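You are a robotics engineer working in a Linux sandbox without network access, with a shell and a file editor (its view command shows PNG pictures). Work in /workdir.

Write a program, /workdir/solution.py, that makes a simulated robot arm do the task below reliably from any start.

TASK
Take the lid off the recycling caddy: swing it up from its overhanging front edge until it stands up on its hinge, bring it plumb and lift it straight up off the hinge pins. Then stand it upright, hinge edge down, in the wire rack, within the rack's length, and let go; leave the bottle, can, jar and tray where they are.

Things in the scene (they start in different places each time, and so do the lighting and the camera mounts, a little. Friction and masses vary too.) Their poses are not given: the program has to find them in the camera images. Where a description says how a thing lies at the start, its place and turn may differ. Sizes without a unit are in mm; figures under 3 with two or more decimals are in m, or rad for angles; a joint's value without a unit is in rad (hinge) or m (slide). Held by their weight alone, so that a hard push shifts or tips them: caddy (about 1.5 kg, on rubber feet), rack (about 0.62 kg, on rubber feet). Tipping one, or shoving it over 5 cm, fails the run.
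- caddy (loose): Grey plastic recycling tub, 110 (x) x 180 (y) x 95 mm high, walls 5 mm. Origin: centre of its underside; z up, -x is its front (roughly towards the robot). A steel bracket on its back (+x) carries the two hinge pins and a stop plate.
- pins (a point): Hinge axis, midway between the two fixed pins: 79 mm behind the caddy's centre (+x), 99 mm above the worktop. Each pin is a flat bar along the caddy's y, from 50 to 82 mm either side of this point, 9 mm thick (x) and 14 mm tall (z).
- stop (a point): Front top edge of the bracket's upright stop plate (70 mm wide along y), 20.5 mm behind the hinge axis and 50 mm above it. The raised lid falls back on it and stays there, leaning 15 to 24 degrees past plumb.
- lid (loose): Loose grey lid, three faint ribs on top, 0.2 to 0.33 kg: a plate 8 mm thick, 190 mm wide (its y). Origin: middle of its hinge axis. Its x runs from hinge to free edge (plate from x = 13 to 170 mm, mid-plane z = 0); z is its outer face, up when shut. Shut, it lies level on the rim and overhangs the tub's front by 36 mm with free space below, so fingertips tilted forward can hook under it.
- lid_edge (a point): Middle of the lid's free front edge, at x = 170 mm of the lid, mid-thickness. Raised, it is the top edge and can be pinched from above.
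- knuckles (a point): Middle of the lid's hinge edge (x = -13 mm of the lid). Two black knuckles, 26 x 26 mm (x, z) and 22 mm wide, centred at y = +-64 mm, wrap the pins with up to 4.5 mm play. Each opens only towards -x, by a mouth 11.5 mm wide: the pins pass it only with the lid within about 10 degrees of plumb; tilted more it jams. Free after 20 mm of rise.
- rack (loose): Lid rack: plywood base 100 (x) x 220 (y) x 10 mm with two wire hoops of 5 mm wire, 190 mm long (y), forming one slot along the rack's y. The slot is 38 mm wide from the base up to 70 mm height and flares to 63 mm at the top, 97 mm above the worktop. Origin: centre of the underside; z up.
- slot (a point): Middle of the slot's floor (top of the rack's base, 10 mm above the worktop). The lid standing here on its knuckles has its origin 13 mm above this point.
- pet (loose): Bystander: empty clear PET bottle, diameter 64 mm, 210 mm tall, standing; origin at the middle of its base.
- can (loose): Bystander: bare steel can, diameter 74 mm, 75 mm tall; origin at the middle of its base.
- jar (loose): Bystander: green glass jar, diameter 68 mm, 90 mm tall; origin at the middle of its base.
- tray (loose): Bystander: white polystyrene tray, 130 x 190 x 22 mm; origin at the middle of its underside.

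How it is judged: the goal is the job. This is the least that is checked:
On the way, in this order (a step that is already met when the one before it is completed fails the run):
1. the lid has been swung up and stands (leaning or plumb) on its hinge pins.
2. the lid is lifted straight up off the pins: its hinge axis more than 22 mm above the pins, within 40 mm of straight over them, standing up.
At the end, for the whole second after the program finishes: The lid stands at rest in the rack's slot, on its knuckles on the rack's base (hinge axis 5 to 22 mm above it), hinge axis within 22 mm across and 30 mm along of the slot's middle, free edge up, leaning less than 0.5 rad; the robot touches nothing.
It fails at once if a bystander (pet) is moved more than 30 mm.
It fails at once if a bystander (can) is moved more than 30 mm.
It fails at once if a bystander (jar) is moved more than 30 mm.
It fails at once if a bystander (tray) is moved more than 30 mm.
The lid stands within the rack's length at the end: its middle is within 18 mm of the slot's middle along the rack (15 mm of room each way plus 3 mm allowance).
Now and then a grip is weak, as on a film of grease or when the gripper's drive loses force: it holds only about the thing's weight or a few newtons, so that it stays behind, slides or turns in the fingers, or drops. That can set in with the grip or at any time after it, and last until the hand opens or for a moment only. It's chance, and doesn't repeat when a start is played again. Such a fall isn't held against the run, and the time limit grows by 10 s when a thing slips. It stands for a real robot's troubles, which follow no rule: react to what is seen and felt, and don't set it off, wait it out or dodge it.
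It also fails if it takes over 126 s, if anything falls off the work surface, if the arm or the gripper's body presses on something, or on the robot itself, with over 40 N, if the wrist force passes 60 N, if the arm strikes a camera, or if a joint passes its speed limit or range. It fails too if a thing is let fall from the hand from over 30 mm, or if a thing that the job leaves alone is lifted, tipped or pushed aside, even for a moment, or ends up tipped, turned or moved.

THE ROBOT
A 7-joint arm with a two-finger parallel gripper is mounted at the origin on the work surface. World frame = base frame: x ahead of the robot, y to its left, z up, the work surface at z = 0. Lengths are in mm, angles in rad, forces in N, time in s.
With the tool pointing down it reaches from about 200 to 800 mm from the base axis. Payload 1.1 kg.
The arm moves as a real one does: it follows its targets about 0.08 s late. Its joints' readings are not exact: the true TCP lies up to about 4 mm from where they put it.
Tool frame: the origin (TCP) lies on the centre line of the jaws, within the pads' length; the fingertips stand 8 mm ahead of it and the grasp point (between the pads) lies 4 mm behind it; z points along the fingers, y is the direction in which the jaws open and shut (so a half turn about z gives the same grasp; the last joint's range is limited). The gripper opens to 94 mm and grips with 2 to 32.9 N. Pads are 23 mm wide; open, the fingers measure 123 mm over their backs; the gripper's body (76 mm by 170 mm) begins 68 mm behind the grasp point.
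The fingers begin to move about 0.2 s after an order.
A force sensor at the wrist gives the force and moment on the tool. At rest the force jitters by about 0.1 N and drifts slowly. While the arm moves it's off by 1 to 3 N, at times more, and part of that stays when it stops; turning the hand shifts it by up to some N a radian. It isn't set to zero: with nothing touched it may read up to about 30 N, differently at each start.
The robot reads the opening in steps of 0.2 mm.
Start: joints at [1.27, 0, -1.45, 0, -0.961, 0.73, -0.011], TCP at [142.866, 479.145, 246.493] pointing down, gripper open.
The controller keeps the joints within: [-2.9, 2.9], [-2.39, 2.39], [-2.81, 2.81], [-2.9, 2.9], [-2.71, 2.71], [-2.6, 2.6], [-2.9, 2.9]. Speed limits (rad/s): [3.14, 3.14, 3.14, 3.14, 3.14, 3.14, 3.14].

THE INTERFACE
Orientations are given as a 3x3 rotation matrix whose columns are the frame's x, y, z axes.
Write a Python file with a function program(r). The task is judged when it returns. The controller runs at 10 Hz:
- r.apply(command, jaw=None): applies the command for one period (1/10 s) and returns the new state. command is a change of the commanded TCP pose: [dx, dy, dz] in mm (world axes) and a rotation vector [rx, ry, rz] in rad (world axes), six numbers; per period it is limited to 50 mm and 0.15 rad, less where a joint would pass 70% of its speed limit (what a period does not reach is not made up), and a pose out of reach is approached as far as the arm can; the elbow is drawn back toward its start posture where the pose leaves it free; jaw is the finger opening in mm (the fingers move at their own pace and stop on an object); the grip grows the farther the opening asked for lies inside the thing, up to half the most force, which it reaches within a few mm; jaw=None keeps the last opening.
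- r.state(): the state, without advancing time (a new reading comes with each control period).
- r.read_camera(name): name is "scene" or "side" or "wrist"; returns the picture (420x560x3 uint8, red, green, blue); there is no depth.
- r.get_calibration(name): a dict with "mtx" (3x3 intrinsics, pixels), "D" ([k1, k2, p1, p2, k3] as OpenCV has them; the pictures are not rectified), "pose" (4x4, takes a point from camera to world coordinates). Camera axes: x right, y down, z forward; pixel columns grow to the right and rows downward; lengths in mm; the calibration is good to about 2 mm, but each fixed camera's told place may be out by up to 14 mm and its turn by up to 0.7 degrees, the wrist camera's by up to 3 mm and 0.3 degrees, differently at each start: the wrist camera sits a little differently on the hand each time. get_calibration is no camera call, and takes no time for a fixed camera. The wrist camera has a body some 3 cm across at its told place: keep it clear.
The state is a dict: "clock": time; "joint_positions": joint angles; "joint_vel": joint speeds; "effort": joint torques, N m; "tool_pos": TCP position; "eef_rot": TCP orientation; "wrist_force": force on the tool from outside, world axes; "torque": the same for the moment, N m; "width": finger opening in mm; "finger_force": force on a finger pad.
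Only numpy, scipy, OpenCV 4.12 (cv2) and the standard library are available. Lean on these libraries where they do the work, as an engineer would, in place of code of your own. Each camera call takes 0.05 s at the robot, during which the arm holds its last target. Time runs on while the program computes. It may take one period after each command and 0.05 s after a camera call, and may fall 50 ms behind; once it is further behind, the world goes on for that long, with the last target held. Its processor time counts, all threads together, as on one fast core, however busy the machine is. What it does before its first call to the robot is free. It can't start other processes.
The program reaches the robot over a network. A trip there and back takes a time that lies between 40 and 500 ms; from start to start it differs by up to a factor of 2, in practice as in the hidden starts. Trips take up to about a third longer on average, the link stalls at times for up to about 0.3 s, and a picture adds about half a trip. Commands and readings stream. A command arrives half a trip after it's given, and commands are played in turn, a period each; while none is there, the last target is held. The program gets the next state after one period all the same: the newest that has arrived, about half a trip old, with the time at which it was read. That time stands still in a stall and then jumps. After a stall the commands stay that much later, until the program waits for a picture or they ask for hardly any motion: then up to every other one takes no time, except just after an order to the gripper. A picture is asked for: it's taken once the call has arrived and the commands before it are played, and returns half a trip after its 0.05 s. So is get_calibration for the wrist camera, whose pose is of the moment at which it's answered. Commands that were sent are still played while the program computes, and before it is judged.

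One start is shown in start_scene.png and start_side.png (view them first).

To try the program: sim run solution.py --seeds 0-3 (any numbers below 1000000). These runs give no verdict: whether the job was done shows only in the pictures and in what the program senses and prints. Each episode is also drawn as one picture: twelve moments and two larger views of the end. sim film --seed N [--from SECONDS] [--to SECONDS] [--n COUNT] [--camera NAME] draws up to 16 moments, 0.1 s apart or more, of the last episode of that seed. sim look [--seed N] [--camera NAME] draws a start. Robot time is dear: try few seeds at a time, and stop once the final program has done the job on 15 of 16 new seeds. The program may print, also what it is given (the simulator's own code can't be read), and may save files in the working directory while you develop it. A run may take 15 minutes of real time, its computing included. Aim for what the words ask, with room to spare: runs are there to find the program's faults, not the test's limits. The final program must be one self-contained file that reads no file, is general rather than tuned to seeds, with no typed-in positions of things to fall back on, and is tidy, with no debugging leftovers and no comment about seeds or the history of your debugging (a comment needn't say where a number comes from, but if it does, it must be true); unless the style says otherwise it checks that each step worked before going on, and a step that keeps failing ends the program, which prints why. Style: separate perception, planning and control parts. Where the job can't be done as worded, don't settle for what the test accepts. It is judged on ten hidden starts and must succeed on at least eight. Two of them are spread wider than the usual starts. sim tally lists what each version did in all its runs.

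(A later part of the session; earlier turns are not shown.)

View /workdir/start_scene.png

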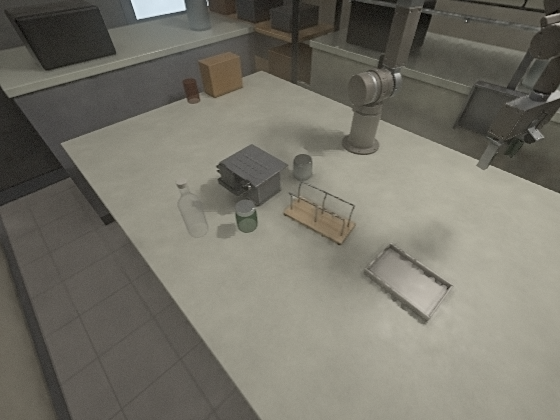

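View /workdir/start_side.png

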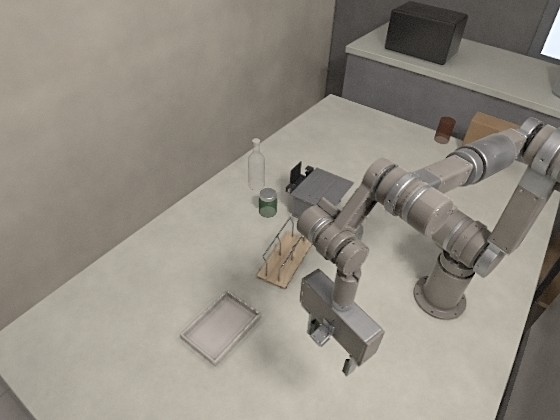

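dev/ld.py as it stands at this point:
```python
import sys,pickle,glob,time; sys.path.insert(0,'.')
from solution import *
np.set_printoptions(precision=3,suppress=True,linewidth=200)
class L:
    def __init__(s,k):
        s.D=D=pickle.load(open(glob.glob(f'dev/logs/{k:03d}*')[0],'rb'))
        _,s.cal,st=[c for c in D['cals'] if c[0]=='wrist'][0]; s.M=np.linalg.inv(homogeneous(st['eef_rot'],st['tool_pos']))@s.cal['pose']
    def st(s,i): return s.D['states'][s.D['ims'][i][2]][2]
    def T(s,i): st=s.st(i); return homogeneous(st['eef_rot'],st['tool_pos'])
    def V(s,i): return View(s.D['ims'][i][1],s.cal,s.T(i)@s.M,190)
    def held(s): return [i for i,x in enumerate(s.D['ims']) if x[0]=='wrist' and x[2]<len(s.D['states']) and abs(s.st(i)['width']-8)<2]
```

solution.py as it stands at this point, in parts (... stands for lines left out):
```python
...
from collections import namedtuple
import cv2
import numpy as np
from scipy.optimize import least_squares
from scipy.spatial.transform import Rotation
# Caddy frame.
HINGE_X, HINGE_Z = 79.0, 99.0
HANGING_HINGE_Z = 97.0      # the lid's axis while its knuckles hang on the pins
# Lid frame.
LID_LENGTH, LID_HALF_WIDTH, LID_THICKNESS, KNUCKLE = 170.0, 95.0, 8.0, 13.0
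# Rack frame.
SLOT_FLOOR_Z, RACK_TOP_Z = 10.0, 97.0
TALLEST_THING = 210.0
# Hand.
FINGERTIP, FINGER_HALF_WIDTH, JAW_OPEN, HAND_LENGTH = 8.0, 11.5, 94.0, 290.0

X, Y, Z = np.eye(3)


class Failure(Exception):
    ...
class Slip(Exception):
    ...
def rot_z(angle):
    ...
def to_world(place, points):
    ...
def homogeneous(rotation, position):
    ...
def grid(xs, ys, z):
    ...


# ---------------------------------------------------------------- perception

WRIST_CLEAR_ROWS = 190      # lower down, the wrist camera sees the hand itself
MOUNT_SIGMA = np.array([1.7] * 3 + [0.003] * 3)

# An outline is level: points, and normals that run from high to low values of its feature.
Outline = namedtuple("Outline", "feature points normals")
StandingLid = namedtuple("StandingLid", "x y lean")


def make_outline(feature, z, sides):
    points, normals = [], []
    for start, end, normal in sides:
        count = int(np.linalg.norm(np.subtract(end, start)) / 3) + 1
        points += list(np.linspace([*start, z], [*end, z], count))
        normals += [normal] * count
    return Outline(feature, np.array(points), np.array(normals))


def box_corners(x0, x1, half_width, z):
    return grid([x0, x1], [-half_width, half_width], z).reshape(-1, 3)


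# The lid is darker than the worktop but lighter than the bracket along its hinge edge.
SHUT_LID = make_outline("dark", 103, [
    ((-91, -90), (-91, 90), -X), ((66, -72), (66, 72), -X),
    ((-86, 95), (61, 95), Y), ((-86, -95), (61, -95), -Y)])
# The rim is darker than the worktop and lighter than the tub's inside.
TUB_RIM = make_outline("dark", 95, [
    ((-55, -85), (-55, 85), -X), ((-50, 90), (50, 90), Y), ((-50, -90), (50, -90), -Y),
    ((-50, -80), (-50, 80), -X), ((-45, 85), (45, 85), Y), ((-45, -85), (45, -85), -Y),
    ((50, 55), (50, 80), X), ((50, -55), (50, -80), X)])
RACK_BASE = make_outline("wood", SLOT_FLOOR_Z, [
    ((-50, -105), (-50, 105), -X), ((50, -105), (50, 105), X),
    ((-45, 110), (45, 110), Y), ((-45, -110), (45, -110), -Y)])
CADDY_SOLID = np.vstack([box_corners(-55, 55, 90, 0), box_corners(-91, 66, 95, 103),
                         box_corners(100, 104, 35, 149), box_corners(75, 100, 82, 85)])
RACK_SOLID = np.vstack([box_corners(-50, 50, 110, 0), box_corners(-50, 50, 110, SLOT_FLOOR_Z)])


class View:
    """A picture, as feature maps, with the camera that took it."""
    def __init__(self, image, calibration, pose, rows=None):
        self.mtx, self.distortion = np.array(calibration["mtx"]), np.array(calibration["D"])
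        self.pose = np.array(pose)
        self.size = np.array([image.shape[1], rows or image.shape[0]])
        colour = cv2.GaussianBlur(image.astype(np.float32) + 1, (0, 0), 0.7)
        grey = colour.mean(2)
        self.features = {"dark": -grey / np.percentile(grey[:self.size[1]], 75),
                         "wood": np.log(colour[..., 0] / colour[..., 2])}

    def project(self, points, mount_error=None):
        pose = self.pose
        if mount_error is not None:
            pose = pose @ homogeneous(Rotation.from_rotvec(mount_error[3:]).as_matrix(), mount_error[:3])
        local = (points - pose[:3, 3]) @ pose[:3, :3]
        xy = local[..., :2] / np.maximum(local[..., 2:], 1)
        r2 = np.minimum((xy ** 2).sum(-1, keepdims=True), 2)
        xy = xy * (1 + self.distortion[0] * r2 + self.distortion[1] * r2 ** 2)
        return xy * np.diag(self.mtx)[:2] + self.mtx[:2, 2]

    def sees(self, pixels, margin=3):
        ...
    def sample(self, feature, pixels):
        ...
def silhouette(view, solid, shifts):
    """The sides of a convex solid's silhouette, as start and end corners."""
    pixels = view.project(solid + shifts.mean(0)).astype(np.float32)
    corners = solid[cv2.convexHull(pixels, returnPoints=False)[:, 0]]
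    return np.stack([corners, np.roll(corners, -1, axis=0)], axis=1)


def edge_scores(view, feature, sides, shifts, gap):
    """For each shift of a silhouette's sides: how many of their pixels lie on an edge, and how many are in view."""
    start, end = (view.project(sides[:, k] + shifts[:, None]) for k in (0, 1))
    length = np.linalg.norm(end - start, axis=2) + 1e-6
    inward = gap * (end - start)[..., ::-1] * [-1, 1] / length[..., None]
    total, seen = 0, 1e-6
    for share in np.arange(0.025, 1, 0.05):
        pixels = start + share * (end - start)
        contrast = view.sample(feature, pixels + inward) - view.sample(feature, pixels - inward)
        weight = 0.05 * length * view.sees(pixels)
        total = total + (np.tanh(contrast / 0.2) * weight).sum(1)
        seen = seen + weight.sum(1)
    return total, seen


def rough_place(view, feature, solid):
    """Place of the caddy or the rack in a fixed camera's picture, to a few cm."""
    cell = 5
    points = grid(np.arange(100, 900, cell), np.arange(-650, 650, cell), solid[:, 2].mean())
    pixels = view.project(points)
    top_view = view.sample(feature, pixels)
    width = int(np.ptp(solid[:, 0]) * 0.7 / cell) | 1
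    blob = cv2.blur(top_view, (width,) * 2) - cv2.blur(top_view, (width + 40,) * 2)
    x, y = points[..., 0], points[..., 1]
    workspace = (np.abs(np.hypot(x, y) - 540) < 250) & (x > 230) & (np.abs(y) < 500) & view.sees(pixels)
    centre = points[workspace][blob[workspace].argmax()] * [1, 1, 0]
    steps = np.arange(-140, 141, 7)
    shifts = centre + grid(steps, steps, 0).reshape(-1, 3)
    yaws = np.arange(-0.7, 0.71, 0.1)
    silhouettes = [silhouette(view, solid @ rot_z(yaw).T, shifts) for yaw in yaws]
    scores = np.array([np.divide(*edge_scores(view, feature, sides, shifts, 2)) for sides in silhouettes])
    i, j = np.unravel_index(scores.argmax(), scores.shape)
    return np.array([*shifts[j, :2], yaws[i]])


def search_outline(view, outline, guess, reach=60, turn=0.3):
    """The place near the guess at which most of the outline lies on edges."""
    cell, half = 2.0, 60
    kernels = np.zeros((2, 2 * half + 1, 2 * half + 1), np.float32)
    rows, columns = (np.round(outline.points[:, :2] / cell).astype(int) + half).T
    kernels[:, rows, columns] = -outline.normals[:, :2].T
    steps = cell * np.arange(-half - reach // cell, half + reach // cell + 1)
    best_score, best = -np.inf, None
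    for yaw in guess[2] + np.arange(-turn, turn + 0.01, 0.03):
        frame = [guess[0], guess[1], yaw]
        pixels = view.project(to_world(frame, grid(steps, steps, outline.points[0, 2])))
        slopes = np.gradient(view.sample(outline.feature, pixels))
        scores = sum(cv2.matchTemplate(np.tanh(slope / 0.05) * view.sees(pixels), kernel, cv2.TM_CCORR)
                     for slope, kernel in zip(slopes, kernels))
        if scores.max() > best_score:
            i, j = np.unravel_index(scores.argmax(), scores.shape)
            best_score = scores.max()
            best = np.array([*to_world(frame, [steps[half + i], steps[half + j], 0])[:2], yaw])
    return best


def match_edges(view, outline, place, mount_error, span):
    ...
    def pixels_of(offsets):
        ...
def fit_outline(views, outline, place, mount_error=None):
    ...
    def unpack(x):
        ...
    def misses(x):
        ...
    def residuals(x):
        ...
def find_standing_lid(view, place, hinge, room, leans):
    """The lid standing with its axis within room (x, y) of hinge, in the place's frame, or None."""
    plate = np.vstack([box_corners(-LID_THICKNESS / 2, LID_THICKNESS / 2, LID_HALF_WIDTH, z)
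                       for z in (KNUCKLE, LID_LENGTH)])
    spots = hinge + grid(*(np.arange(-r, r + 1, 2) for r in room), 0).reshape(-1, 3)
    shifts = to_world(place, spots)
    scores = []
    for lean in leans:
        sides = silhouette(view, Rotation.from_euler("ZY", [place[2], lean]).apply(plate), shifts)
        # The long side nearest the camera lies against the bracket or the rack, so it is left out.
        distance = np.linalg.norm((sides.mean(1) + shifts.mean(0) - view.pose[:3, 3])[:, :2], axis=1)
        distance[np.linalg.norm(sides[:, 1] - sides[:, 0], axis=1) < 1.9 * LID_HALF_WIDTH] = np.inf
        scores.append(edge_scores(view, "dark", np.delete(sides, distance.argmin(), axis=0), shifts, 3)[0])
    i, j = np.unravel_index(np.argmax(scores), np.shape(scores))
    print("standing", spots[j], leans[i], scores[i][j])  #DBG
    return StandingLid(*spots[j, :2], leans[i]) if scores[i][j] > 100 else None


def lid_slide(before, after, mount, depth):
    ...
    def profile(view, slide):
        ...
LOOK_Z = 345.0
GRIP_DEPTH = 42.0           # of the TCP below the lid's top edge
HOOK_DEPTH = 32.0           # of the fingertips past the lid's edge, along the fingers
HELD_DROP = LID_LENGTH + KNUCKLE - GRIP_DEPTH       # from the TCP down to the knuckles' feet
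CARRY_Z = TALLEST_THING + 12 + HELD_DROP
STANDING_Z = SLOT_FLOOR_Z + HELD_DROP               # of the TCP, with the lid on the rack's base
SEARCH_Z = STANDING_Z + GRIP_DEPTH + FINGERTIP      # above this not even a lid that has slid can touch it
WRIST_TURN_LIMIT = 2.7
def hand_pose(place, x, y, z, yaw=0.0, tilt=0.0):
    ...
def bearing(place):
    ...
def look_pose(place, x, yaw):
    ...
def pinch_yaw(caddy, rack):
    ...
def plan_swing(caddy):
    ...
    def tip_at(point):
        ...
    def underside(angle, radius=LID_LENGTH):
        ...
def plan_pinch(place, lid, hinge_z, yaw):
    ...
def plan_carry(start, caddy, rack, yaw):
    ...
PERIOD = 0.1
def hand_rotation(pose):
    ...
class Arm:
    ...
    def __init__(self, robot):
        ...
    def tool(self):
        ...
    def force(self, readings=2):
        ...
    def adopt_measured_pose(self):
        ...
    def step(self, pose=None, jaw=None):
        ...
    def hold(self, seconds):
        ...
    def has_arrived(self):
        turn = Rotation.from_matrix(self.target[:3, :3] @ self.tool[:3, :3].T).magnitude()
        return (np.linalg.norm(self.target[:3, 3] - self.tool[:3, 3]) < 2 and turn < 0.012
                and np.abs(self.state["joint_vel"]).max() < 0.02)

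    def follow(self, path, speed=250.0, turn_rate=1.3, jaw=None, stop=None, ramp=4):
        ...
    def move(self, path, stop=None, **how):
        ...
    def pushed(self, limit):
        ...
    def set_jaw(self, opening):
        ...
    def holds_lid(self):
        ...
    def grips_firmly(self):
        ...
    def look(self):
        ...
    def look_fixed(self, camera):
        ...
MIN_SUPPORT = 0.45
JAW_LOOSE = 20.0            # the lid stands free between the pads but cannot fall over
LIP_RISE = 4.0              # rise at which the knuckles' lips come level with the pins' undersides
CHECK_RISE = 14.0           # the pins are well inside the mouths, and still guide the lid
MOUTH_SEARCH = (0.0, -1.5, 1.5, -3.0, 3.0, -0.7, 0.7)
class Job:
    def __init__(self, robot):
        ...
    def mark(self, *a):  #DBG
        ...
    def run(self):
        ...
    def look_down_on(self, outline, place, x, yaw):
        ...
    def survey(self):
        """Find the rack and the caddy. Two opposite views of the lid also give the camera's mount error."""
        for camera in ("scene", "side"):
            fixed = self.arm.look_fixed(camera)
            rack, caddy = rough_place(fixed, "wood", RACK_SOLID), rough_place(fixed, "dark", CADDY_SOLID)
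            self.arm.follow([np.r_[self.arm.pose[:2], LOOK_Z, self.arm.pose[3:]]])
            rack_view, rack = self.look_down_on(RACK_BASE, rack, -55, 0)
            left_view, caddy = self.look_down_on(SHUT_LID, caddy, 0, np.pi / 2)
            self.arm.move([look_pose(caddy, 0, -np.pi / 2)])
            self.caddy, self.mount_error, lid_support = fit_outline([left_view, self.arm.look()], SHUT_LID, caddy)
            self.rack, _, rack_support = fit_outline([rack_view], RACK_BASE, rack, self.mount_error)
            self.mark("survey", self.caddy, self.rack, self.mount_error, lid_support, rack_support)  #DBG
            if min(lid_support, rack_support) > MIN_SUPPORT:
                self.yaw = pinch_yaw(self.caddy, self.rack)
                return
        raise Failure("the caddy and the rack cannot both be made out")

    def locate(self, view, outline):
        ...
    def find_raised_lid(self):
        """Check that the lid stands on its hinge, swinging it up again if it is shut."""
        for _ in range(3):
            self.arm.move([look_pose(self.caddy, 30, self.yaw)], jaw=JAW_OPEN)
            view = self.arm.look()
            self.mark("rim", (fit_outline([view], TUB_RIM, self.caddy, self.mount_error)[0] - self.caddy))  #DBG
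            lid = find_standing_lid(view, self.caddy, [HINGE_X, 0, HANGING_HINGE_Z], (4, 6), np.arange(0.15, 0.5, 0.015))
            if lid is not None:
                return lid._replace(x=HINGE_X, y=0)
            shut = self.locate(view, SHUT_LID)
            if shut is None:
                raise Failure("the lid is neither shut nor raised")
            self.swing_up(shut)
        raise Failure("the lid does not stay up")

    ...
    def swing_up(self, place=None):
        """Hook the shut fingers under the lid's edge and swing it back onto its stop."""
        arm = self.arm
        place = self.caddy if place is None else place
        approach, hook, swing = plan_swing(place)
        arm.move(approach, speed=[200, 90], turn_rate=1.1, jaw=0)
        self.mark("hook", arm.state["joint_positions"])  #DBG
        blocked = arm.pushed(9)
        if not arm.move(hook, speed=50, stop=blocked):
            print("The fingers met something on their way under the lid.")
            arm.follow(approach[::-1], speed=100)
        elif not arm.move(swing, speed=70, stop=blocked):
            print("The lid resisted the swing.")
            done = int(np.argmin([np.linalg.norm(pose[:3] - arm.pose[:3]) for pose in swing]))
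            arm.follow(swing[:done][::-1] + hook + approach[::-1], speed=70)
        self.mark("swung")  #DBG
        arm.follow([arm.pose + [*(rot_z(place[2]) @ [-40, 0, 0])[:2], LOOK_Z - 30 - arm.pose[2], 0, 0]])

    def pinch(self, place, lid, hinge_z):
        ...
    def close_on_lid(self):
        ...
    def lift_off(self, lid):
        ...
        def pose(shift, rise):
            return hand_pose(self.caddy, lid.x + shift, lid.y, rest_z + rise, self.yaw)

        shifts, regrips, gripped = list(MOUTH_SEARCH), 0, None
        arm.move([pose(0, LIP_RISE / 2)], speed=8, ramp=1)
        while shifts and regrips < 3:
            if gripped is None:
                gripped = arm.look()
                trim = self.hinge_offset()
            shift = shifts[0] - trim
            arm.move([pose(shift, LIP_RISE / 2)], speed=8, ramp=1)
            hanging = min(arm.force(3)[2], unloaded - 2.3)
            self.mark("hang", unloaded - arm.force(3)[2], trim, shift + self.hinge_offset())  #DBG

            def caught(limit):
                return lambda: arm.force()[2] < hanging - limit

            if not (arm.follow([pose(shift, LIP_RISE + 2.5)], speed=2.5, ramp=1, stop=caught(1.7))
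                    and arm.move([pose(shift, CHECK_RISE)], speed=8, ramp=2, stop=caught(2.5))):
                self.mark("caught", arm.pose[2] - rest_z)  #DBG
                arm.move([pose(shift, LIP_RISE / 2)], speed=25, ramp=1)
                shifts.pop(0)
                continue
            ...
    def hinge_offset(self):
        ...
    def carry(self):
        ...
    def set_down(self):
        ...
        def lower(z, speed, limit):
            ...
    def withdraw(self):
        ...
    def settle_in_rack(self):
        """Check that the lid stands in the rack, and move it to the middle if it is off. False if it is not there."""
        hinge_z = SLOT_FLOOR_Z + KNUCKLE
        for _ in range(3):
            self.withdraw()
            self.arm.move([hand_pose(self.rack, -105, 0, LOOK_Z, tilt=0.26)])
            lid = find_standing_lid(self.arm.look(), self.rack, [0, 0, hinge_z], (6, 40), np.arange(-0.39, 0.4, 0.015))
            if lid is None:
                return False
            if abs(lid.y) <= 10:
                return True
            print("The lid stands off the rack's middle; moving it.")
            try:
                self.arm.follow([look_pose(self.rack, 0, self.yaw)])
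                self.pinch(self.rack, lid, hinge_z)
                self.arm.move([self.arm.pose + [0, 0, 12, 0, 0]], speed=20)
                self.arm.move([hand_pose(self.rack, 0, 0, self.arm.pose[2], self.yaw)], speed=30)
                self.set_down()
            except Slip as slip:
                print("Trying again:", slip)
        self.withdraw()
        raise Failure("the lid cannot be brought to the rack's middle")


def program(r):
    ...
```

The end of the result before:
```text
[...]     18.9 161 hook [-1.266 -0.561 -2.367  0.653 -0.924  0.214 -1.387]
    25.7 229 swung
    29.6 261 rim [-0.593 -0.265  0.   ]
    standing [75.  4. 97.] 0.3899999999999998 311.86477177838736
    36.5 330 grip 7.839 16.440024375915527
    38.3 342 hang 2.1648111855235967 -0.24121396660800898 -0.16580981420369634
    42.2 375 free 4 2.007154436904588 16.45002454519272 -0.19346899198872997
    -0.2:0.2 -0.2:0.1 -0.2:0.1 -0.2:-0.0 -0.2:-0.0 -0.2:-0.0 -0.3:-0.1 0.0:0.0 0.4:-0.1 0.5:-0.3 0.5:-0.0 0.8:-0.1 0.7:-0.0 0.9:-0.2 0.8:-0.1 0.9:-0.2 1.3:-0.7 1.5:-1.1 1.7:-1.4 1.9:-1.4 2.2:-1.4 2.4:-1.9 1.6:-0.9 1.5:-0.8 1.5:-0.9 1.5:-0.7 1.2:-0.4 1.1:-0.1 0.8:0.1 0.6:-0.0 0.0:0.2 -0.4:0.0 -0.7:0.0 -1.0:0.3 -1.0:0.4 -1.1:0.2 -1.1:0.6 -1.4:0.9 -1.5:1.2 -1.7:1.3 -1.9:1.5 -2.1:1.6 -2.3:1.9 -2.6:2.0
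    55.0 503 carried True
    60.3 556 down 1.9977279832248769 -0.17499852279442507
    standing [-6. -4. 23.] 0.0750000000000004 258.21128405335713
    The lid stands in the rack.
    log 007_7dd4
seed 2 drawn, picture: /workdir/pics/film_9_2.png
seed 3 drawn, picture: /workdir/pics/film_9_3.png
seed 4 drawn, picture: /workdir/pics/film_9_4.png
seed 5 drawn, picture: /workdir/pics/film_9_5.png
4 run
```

```bash
cd /workdir; python3 - <<'E'
import sys; sys.path.insert(0,'dev')
from ld import *
o=[]
for k,rack,e in ((4,[534.024,-159.448,-0.199],[-0.946,-0.143,-2.516,0.001,-0.001,0]),(5,[595.37,-276.098,-0.142],[-0.12,2.254,-5.61,-0.002,0,0]),(7,[525.77,278.16,-0.205],[-1.151,2.863,-2.902,-0.003,-0.001,0])):
    l=L(k); Vv=np.array([s[2]['joint_vel'] for s in l.D['states']])
    for i in np.where(np.abs(Vv).max(1)>1.7)[0]: print(k,i,Vv[i].round(1),l.D['states'][i][2]['joint_positions'].round(2),np.round(l.D['states'][i-3][0],2))
    v=l.V(1); z=3
    f=np.clip(v.features['wood']*350,0,255).astype(np.uint8)
    row=[]
    for im in (l.D['ims'][1][1][...,::-1],np.dstack([f]*3)):
        im=cv2.resize(im,None,fx=z,fy=z,interpolation=cv2.INTER_CUBIC)
        for u in v.project(to_world(rack,RACK_BASE.points),np.array(e)): cv2.circle(im,tuple(np.round((u+.5)*z-.5).astype(int)),1,(0,0,255),-1)
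        row.append(im[0:180*z,130*z:420*z])
    o.append(np.hstack(row))
cv2.imwrite('dev/m.png',np.vstack(o))
E
```

View /workdir/dev/m.png

```text
4 210 [-0.6  0.1  0.4  1.1 -0.1  0.3 -1.9] [ 0.41  0.   -1.43 -0.18 -0.74  0.46  0.35] [-1.49  0.28  2.3  -0.    0.05  0.12]
4 211 [-0.5  0.3  0.5  0.9 -0.1  0.4 -1.8] [ 0.36  0.02 -1.38 -0.08 -0.75  0.5   0.17] [-1.49  0.28  2.3  -0.01  0.05  0.12]
5 220 [-0.6  0.2  0.5  1.1 -0.1  0.4 -2. ] [ 0.25 -0.22 -1.61 -0.1  -0.81  0.4   0.18] [-1.49  0.27  2.3  -0.    0.05  0.12]
5 221 [-0.5  0.4  0.5  0.9 -0.1  0.5 -1.8] [ 0.2  -0.19 -1.57 -0.01 -0.82  0.44  0.01] [-1.49  0.27  2.3  -0.01  0.05  0.12]
7 116 [-0.8 -0.7 -0.7  0.8 -0.  -0.5 -1.9] [-0.68 -0.55 -1.97  0.02 -0.97  0.33 -0.06] [ -9.08   0.78 -10.79  -0.02  -0.04   0.1 ]
7 117 [-1.  -0.6 -0.7  1.  -0.1 -0.3 -2.1] [-0.77 -0.61 -2.05  0.11 -0.97  0.29 -0.26] [ -9.08   0.78 -10.79  -0.02  -0.04   0.1 ]
7 118 [-1.1 -0.4 -0.6  1.1 -0.1 -0.1 -2.2] [-0.87 -0.66 -2.11  0.22 -0.98  0.27 -0.48] [ -9.08   0.78 -10.79  -0.01  -0.04   0.1 ]
7 119 [-1.2 -0.2 -0.5  1.1 -0.1  0.  -2.2] [-0.99 -0.7  -2.16  0.33 -0.99  0.26 -0.7 ] [ -7.32   0.62 -10.47  -0.01  -0.03   0.09]
7 120 [-1.1 -0.1 -0.4  1.  -0.   0.2 -2.1] [-1.1  -0.71 -2.21  0.44 -0.99  0.28 -0.91] [-4.58  0.38 -9.97 -0.   -0.02  0.06]
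```

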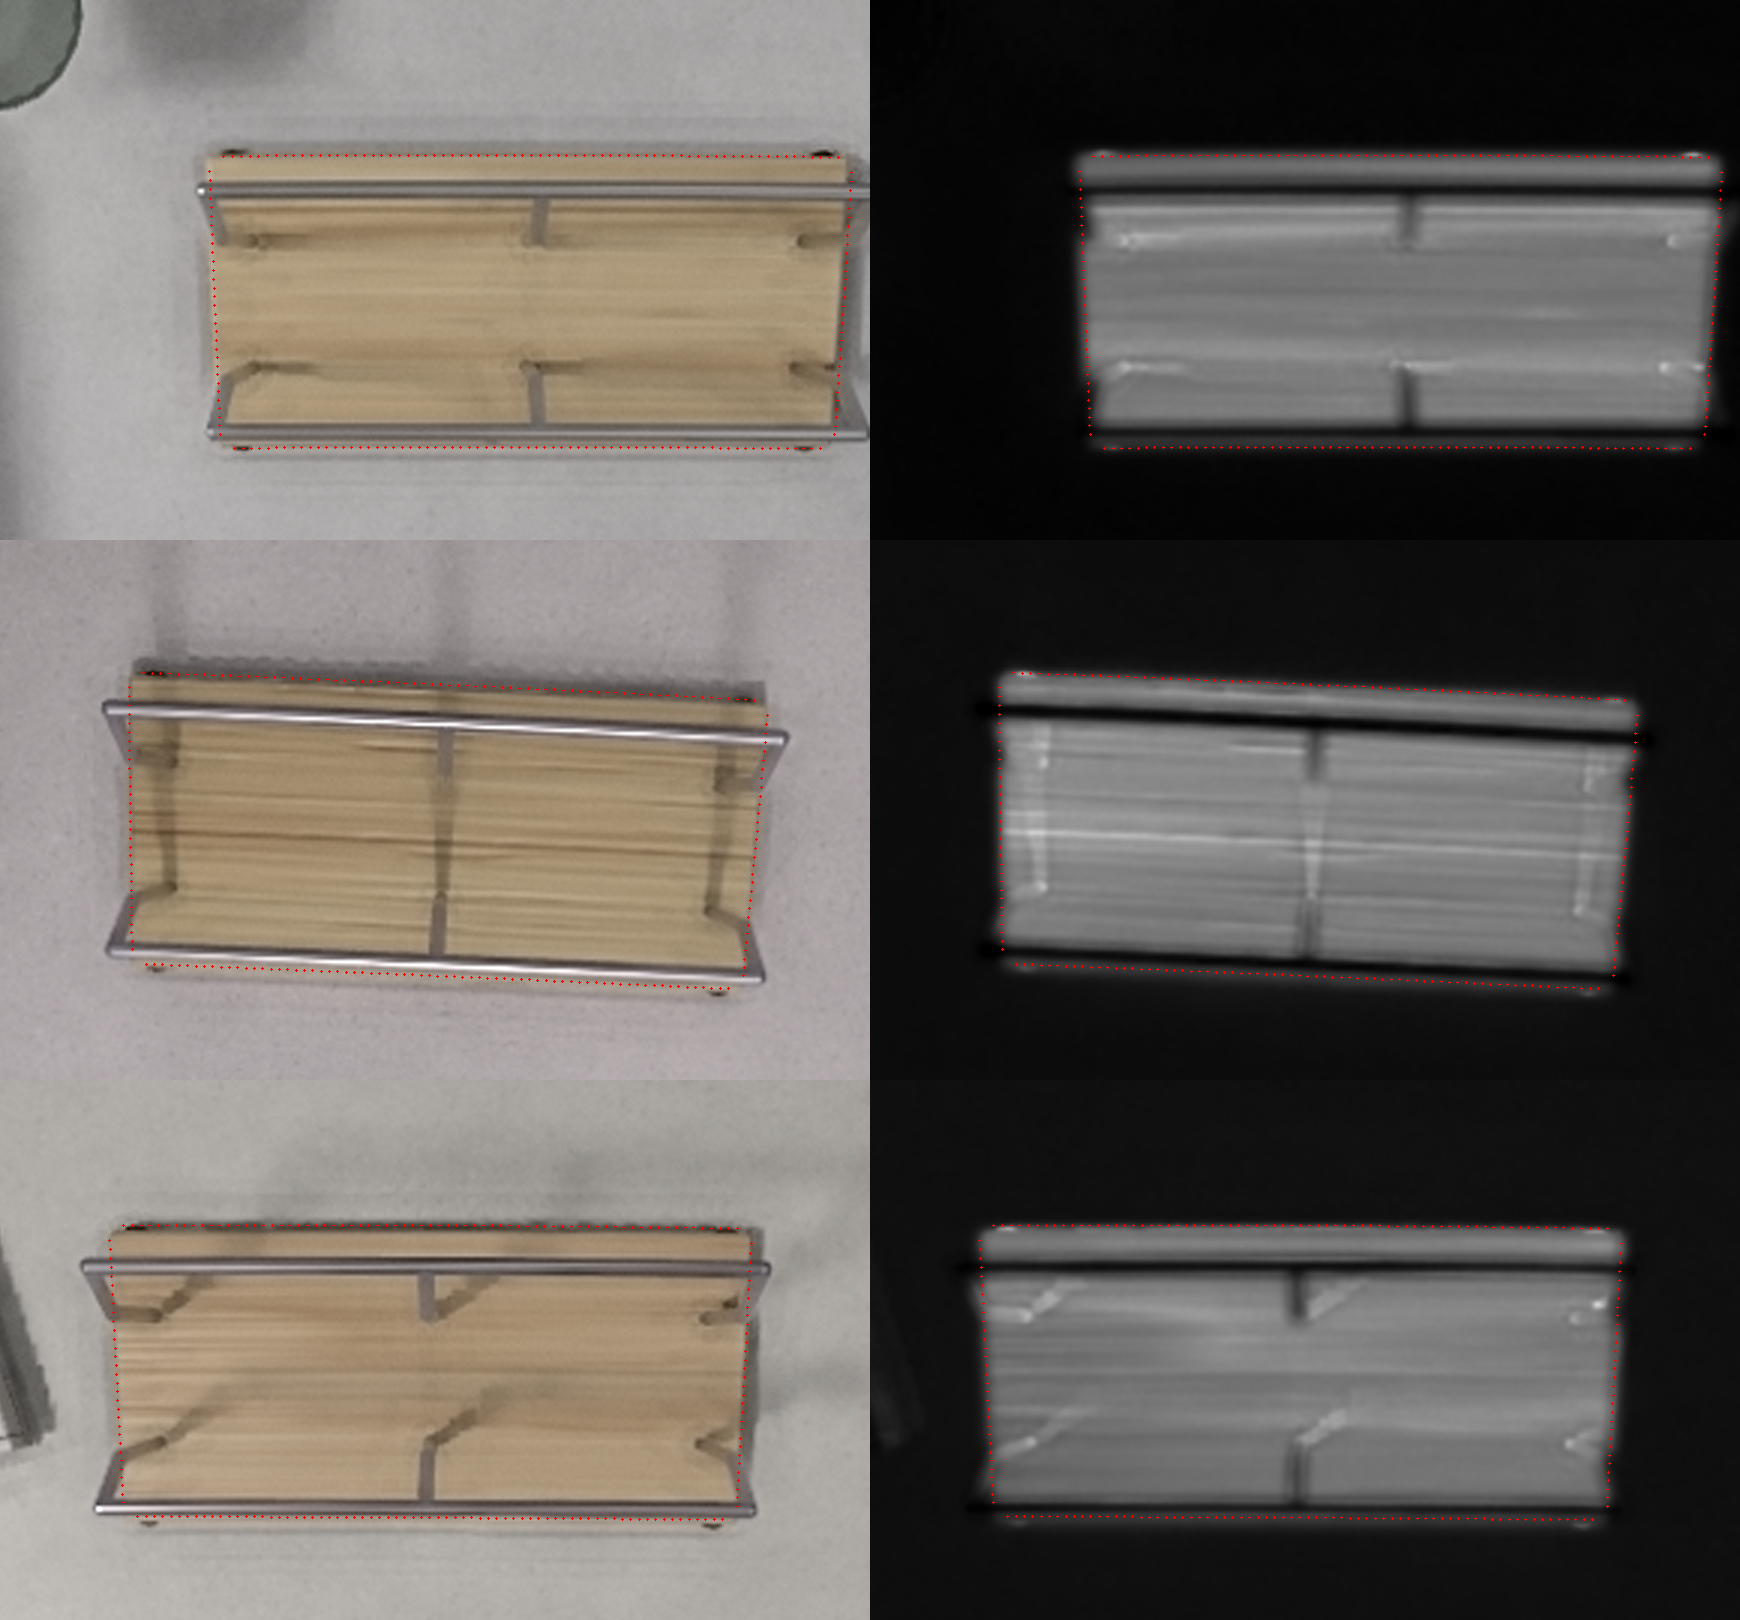

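```bash
cd /workdir; python3 - <<'E'
s=open('solution.py').read()
def rep(a,b,new):
    global s
    i=s.index(a); j=s.index(b,i); s=s[:i]+new+s[j:]
def sub(a,b):
    global s
    assert a in s,a
    s=s.replace(a,b)
rep("# An outline is level","def box_corners",'''# An outline's normals run from high to low values of its feature.
Outline = namedtuple("Outline", "feature points normals")
StandingLid = namedtuple("StandingLid", "x y lean")


def make_outline(feature, sides):
    """An outline from level sides, each (start, end, height, normal)."""
    points, normals = [], []
    for start, end, z, normal in sides:
        count = int(np.linalg.norm(np.subtract(end, start)) / 3) + 1
        points += list(np.linspace([*start, z], [*end, z], count))
        normals += [normal] * count
    return Outline(feature, np.array(points), np.array(normals))


''')
rep("SHUT_LID = ","CADDY_SOLID",'''SHUT_LID = make_outline("dark", [
    ((-91, -90), (-91, 90), 103, -X), ((66, -72), (66, 72), 103, -X),
    ((-86, 95), (61, 95), 103, Y), ((-86, -95), (61, -95), 103, -Y)])
RACK_ENDS = [((-45, 110), (45, 110), SLOT_FLOOR_Z, Y), ((-45, -110), (45, -110), SLOT_FLOOR_Z, -Y)]
RACK_BASE = make_outline("wood", RACK_ENDS + [
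    ((-50, -105), (-50, 105), SLOT_FLOOR_Z, -X), ((50, -105), (50, 105), SLOT_FLOOR_Z, X)])
# Seen from above, the hoops may hide the base's long edges, but their own inner edges show against the wood.
RACK_SLOT = make_outline("wood", RACK_ENDS + [
    ((-31.5, -70), (-31.5, 70), RACK_TOP_Z, -X), ((31.5, -70), (31.5, 70), RACK_TOP_Z, X)])
''')
rep("        self.features = {","    def project",'''        dark, wood = -grey / np.percentile(grey[:self.size[1]], 75), np.log(colour[..., 0] / colour[..., 2])
        self.features = {"dark": dark, "wood": wood, "dark, not wood": dark - 0.7 * wood}

''')
rep("def edge_scores","def rough_place",'''def edge_scores(view, feature, sides, shifts, depths):
    """For each shift of a silhouette's sides: how many of their pixels lie on an edge, and how many are in view.

    The feature has to be higher at all the depths (pixels) inside a side than just outside it.
    """
    start, end = (view.project(sides[:, k] + shifts[:, None]) for k in (0, 1))
    length = np.linalg.norm(end - start, axis=2) + 1e-6
    inward = (end - start)[..., ::-1] * [-1, 1] / length[..., None]
    total, seen = 0, 1e-6
    for share in np.arange(0.025, 1, 0.05):
        pixels = start + share * (end - start)
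        inside = np.min([view.sample(feature, pixels + depth * inward) for depth in depths], axis=0)
        contrast = inside - view.sample(feature, pixels - depths[0] * inward)
        weight = 0.05 * length * view.sees(pixels)
        total = total + (np.tanh(contrast / 0.2) * weight).sum(1)
        seen = seen + weight.sum(1)
    return total, seen


''')
sub("sides, shifts, 2))","sides, shifts, [2]))")
sub('''        scores.append(edge_scores(view, "dark", np.delete(sides, distance.argmin(), axis=0), shifts, 3)[0])''','''        sides = np.delete(sides, distance.argmin(), axis=0)
        # Looking 9 pixels deep tells the lid from the rack's thin wires.
        scores.append(edge_scores(view, "dark, not wood", sides, shifts, [3, 9])[0])''')
sub('"""The place near the guess at which most of the outline lies on edges."""','"""The place near the guess at which most of a flat outline lies on edges."""')
sub("RACK_BASE, rack, -55, 0)","RACK_BASE, rack, self.arm.mount[0, 3], 0)")
sub("fit_outline([rack_view], RACK_BASE,","fit_outline([rack_view], RACK_SLOT,")
sub("speed=[200, 90], turn_rate=1.1","speed=[170, 80], turn_rate=0.85")
sub("look_pose(self.caddy, 30, self.yaw)], jaw","look_pose(self.caddy, 30, self.yaw)], turn_rate=1.0, jaw")
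rep('            self.mark("rim"',"            lid = find","")
sub('''            hanging = min(arm.force(3)[2], unloaded - 2.3)\n''','')
sub("arm.force()[2] < hanging - limit","arm.force()[2] < unloaded - HEAVIEST_LID - limit")
sub("caught(1.7)","caught(1.3)").__class__
sub("caught(2.5)","caught(2.0)")
sub("TALLEST_THING = 210.0","TALLEST_THING = 210.0\nHEAVIEST_LID = 3.3")
sub("self.tool[:3, 3]) < 2 and","self.tool[:3, 3]) < 2.5 and")
open('solution.py','w').write(s)
E
python3 - <<'E'
import sys; sys.path.insert(0,'dev')
from ld import *
for k,cad,rack,e in ((3,[531.808,127.516,-0.215],[563.978,-212.571,0.097],[-.1,-.3,-2.2,.001,0,0]),(2,[575.513,-171.434,0.198],[410.692,221.134,-0.038],[1.06,0.05,-2.36,0,.001,0]),(4,[587.36,209.961,-0.183],[534.024,-159.448,-0.199],[-0.946,-0.143,-2.516,0.001,-0.001,0]),(5,[538.411,119.725,-0.182],[595.37,-276.098,-0.142],[-0.12,2.254,-5.61,-0.002,0,0]),(7,[444.729,-285.114,-0.099],[525.77,278.16,-0.205],[-1.151,2.863,-2.902,-0.003,-0.001,0])):
    l=L(k); p,_,sup=fit_outline([l.V(1)],RACK_SLOT,search_outline(l.V(1),RACK_BASE,np.array(rack)),np.array(e)); print(k,p-rack,sup)
    for i in (4,2): find_standing_lid(l.V(i),cad,[79,0,97],(4,6),np.arange(.15,.5,.015))
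    for i in (7,1): find_standing_lid(l.V(i),p,[0,0,23],(6,40),np.arange(-.39,.4,.015))
l=L(7)
cv2.imwrite('dev/m.png',np.hstack([cv2.resize(l.D['ims'][i][1][:200,220:320,::-1],None,fx=4,fy=4,interpolation=cv2.INTER_CUBIC) for i in l.held()]))
E
```

View /workdir/dev/m.png

```text
3 [-0.101 -0.12  -0.002] 0.8064516129032258
standing [81.  4. 97.] 0.32999999999999985 127.31261891312468
standing [81. -2. 97.] 0.20999999999999994 2.118678234478544
standing [ 0. -2. 23.] -0.01499999999999968 259.16896182788014
standing [  2. -22.  23.] 0.13500000000000045 101.94378502555173
2 [-2.038  0.282 -0.003] 0.5
standing [75.  0. 97.] 0.35999999999999976 252.97170752583253
standing [83.  6. 97.] 0.47999999999999965 20.883756302579027
standing [ 0.  2. 23.] 0.04500000000000037 201.38782447690699
standing [-2. -6. 23.] -0.10499999999999976 110.02209237038957
4 [-0.928  0.245  0.001] 0.7258064516129032
standing [77. -2. 97.] 0.35999999999999976 292.10059472922563
standing [75.  4. 97.] 0.4199999999999997 5.080854404364524
standing [ 2. -4. 23.] -0.01499999999999968 345.66919420160104
standing [ -6. -14.  23.] 0.21000000000000052 158.78683993961727
5 [-0.978 -0.049  0.002] 0.8387096774193549
standing [79.  0. 97.] 0.3449999999999998 233.8480619250159
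standing [75.  4. 97.] 0.19499999999999995 16.67702989815081
standing [ 2. -2. 23.] 0.03000000000000036 204.16121442035643
standing [  2. -16.  23.] 0.22500000000000053 134.15937674225435
7 [-0.402  0.038  0.008] 0.48936170212765956
standing [75.  4. 97.] 0.3899999999999998 311.0938756522646
standing [75. -4. 97.] 0.20999999999999994 0.214793705539987
standing [-2. -2. 23.] 0.060000000000000386 209.53067048250213
standing [ -4. -24.  23.] 0.21000000000000052 158.00715201110543
```

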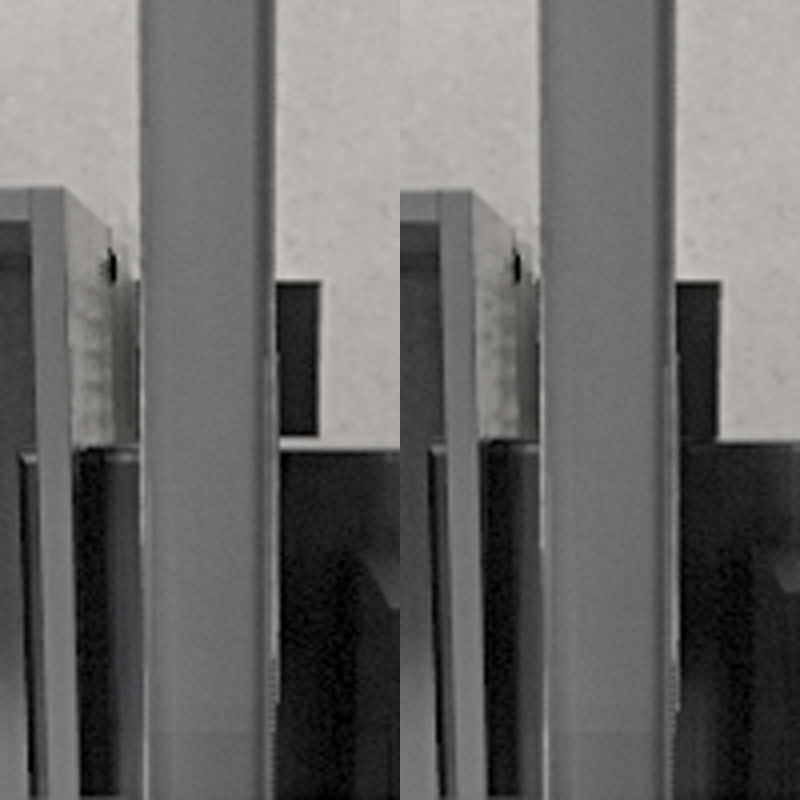

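```bash
cd /workdir; python3 - <<'E'
import sys; sys.path.insert(0,'dev')
from ld import *
for k,rack,e in ((3,[563.978,-212.571,0.097],[-.1,-.3,-2.2,.001,0,0]),(2,[410.692,221.134,-0.038],[1.06,0.05,-2.36,0,.001,0]),(4,[534.024,-159.448,-0.199],[-0.946,-0.143,-2.516,0.001,-0.001,0]),(5,[595.37,-276.098,-0.142],[-0.12,2.254,-5.61,-0.002,0,0]),(7,[525.77,278.16,-0.205],[-1.151,2.863,-2.902,-0.003,-0.001,0])):
    l=L(k); v=l.V(1); e=np.array(e); p,_,sup=fit_outline([v],RACK_SLOT,np.array(rack),e)
    ed,ac,f,s=match_edges(v,RACK_SLOT,p,e,5); m=((v.project(to_world(p,RACK_SLOT.points),e)-ed)*ac).sum(1)
    print(k,[np.median(m[f&(RACK_SLOT.normals@n>.5)]).round(2) for n in (X,-X,Y,-Y)])
def sl(before, after, mount, depth, sig):
    def profile(view, slide):
        tool = view.pose @ np.linalg.inv(mount)
        points = grid(mount[0, 3] + np.arange(-15, -2,.5), np.arange(-9, 9, 0.05), slide - depth)
        pixels = view.project(points @ tool[:3, :3].T + tool[:3, 3])
        p=np.mean(view.sample("dark", pixels), axis=0)[None]
        return np.gradient(cv2.GaussianBlur(p,(0,0),sig)[0]).astype(np.float32)[None]
    reference, slides = profile(before, 0)[:, 8:-8], np.arange(-4, 22)
    fits = np.array([cv2.matchTemplate(profile(after, slide), reference, cv2.TM_CCOEFF_NORMED).max() for slide in slides])
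    return slides[np.argmax(fits)],fits.max().round(3),fits[4].round(3)
for k in range(2,8):
    l=L(k); a,b=l.held()[:2]; v=l.V(b); u=v.project(l.T(b)[:3,3]+1e7*l.T(b)[:3,2]); z=103/115
    im=cv2.warpAffine(l.D['ims'][b][1],np.array([[z,0,u[0]*(1-z)],[0,z,u[1]*(1-z)]]),(560,420),borderMode=cv2.BORDER_REPLICATE)
    print(k,[(*map(float,sl(l.V(a),v,l.M,42,s)),'|',*map(float,sl(l.V(a),View(im,l.cal,v.pose,190),l.M,42,s))) for s in (2,5)])
E
```

```text
3 [np.float64(-0.5), np.float64(-1.25), np.float64(-0.25), np.float64(0.0)]
2 [np.float64(-0.25), np.float64(-2.25), np.float64(-0.5), np.float64(-0.75)]
4 [np.float64(-2.75), np.float64(0.25), np.float64(0.0), np.float64(-0.25)]
5 [np.float64(-0.75), np.float64(-1.25), np.float64(-0.25), np.float64(-0.25)]
7 [np.float64(0.0), np.float64(-3.25), np.float64(-0.5), np.float64(-1.25)]
2 [(0.0, 0.9819999933242798, 0.9819999933242798, '|', 12.0, 0.9769999980926514, 0.5609999895095825), (0.0, 0.9869999885559082, 0.9869999885559082, '|', 12.0, 0.9860000014305115, 0.7089999914169312)]
3 [(0.0, 0.9850000143051147, 0.9850000143051147, '|', 12.0, 0.9800000190734863, 0.3799999952316284), (0.0, 0.9850000143051147, 0.9850000143051147, '|', 13.0, 0.9829999804496765, 0.5609999895095825)]
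4 [(0.0, 0.9860000014305115, 0.9860000014305115, '|', 12.0, 0.9860000014305115, 0.503000020980835), (0.0, 0.9909999966621399, 0.9909999966621399, '|', 12.0, 0.9919999837875366, 0.6309999823570251)]
5 [(-1.0, 0.9919999837875366, 0.9900000095367432, '|', 11.0, 0.984000027179718, 0.5379999876022339), (-1.0, 0.9959999918937683, 0.9940000176429749, '|', 11.0, 0.9919999837875366, 0.722000002861023)]
6 [(0.0, 0.9490000009536743, 0.9490000009536743, '|', 12.0, 0.9480000138282776, 0.5649999976158142), (0.0, 0.9639999866485596, 0.9639999866485596, '|', 12.0, 0.9649999737739563, 0.703000009059906)]
7 [(1.0, 0.9629999995231628, 0.9539999961853027, '|', 13.0, 0.9670000076293945, 0.6069999933242798), (1.0, 0.9800000190734863, 0.9739999771118164, '|', 13.0, 0.9819999933242798, 0.6819999814033508)]
```

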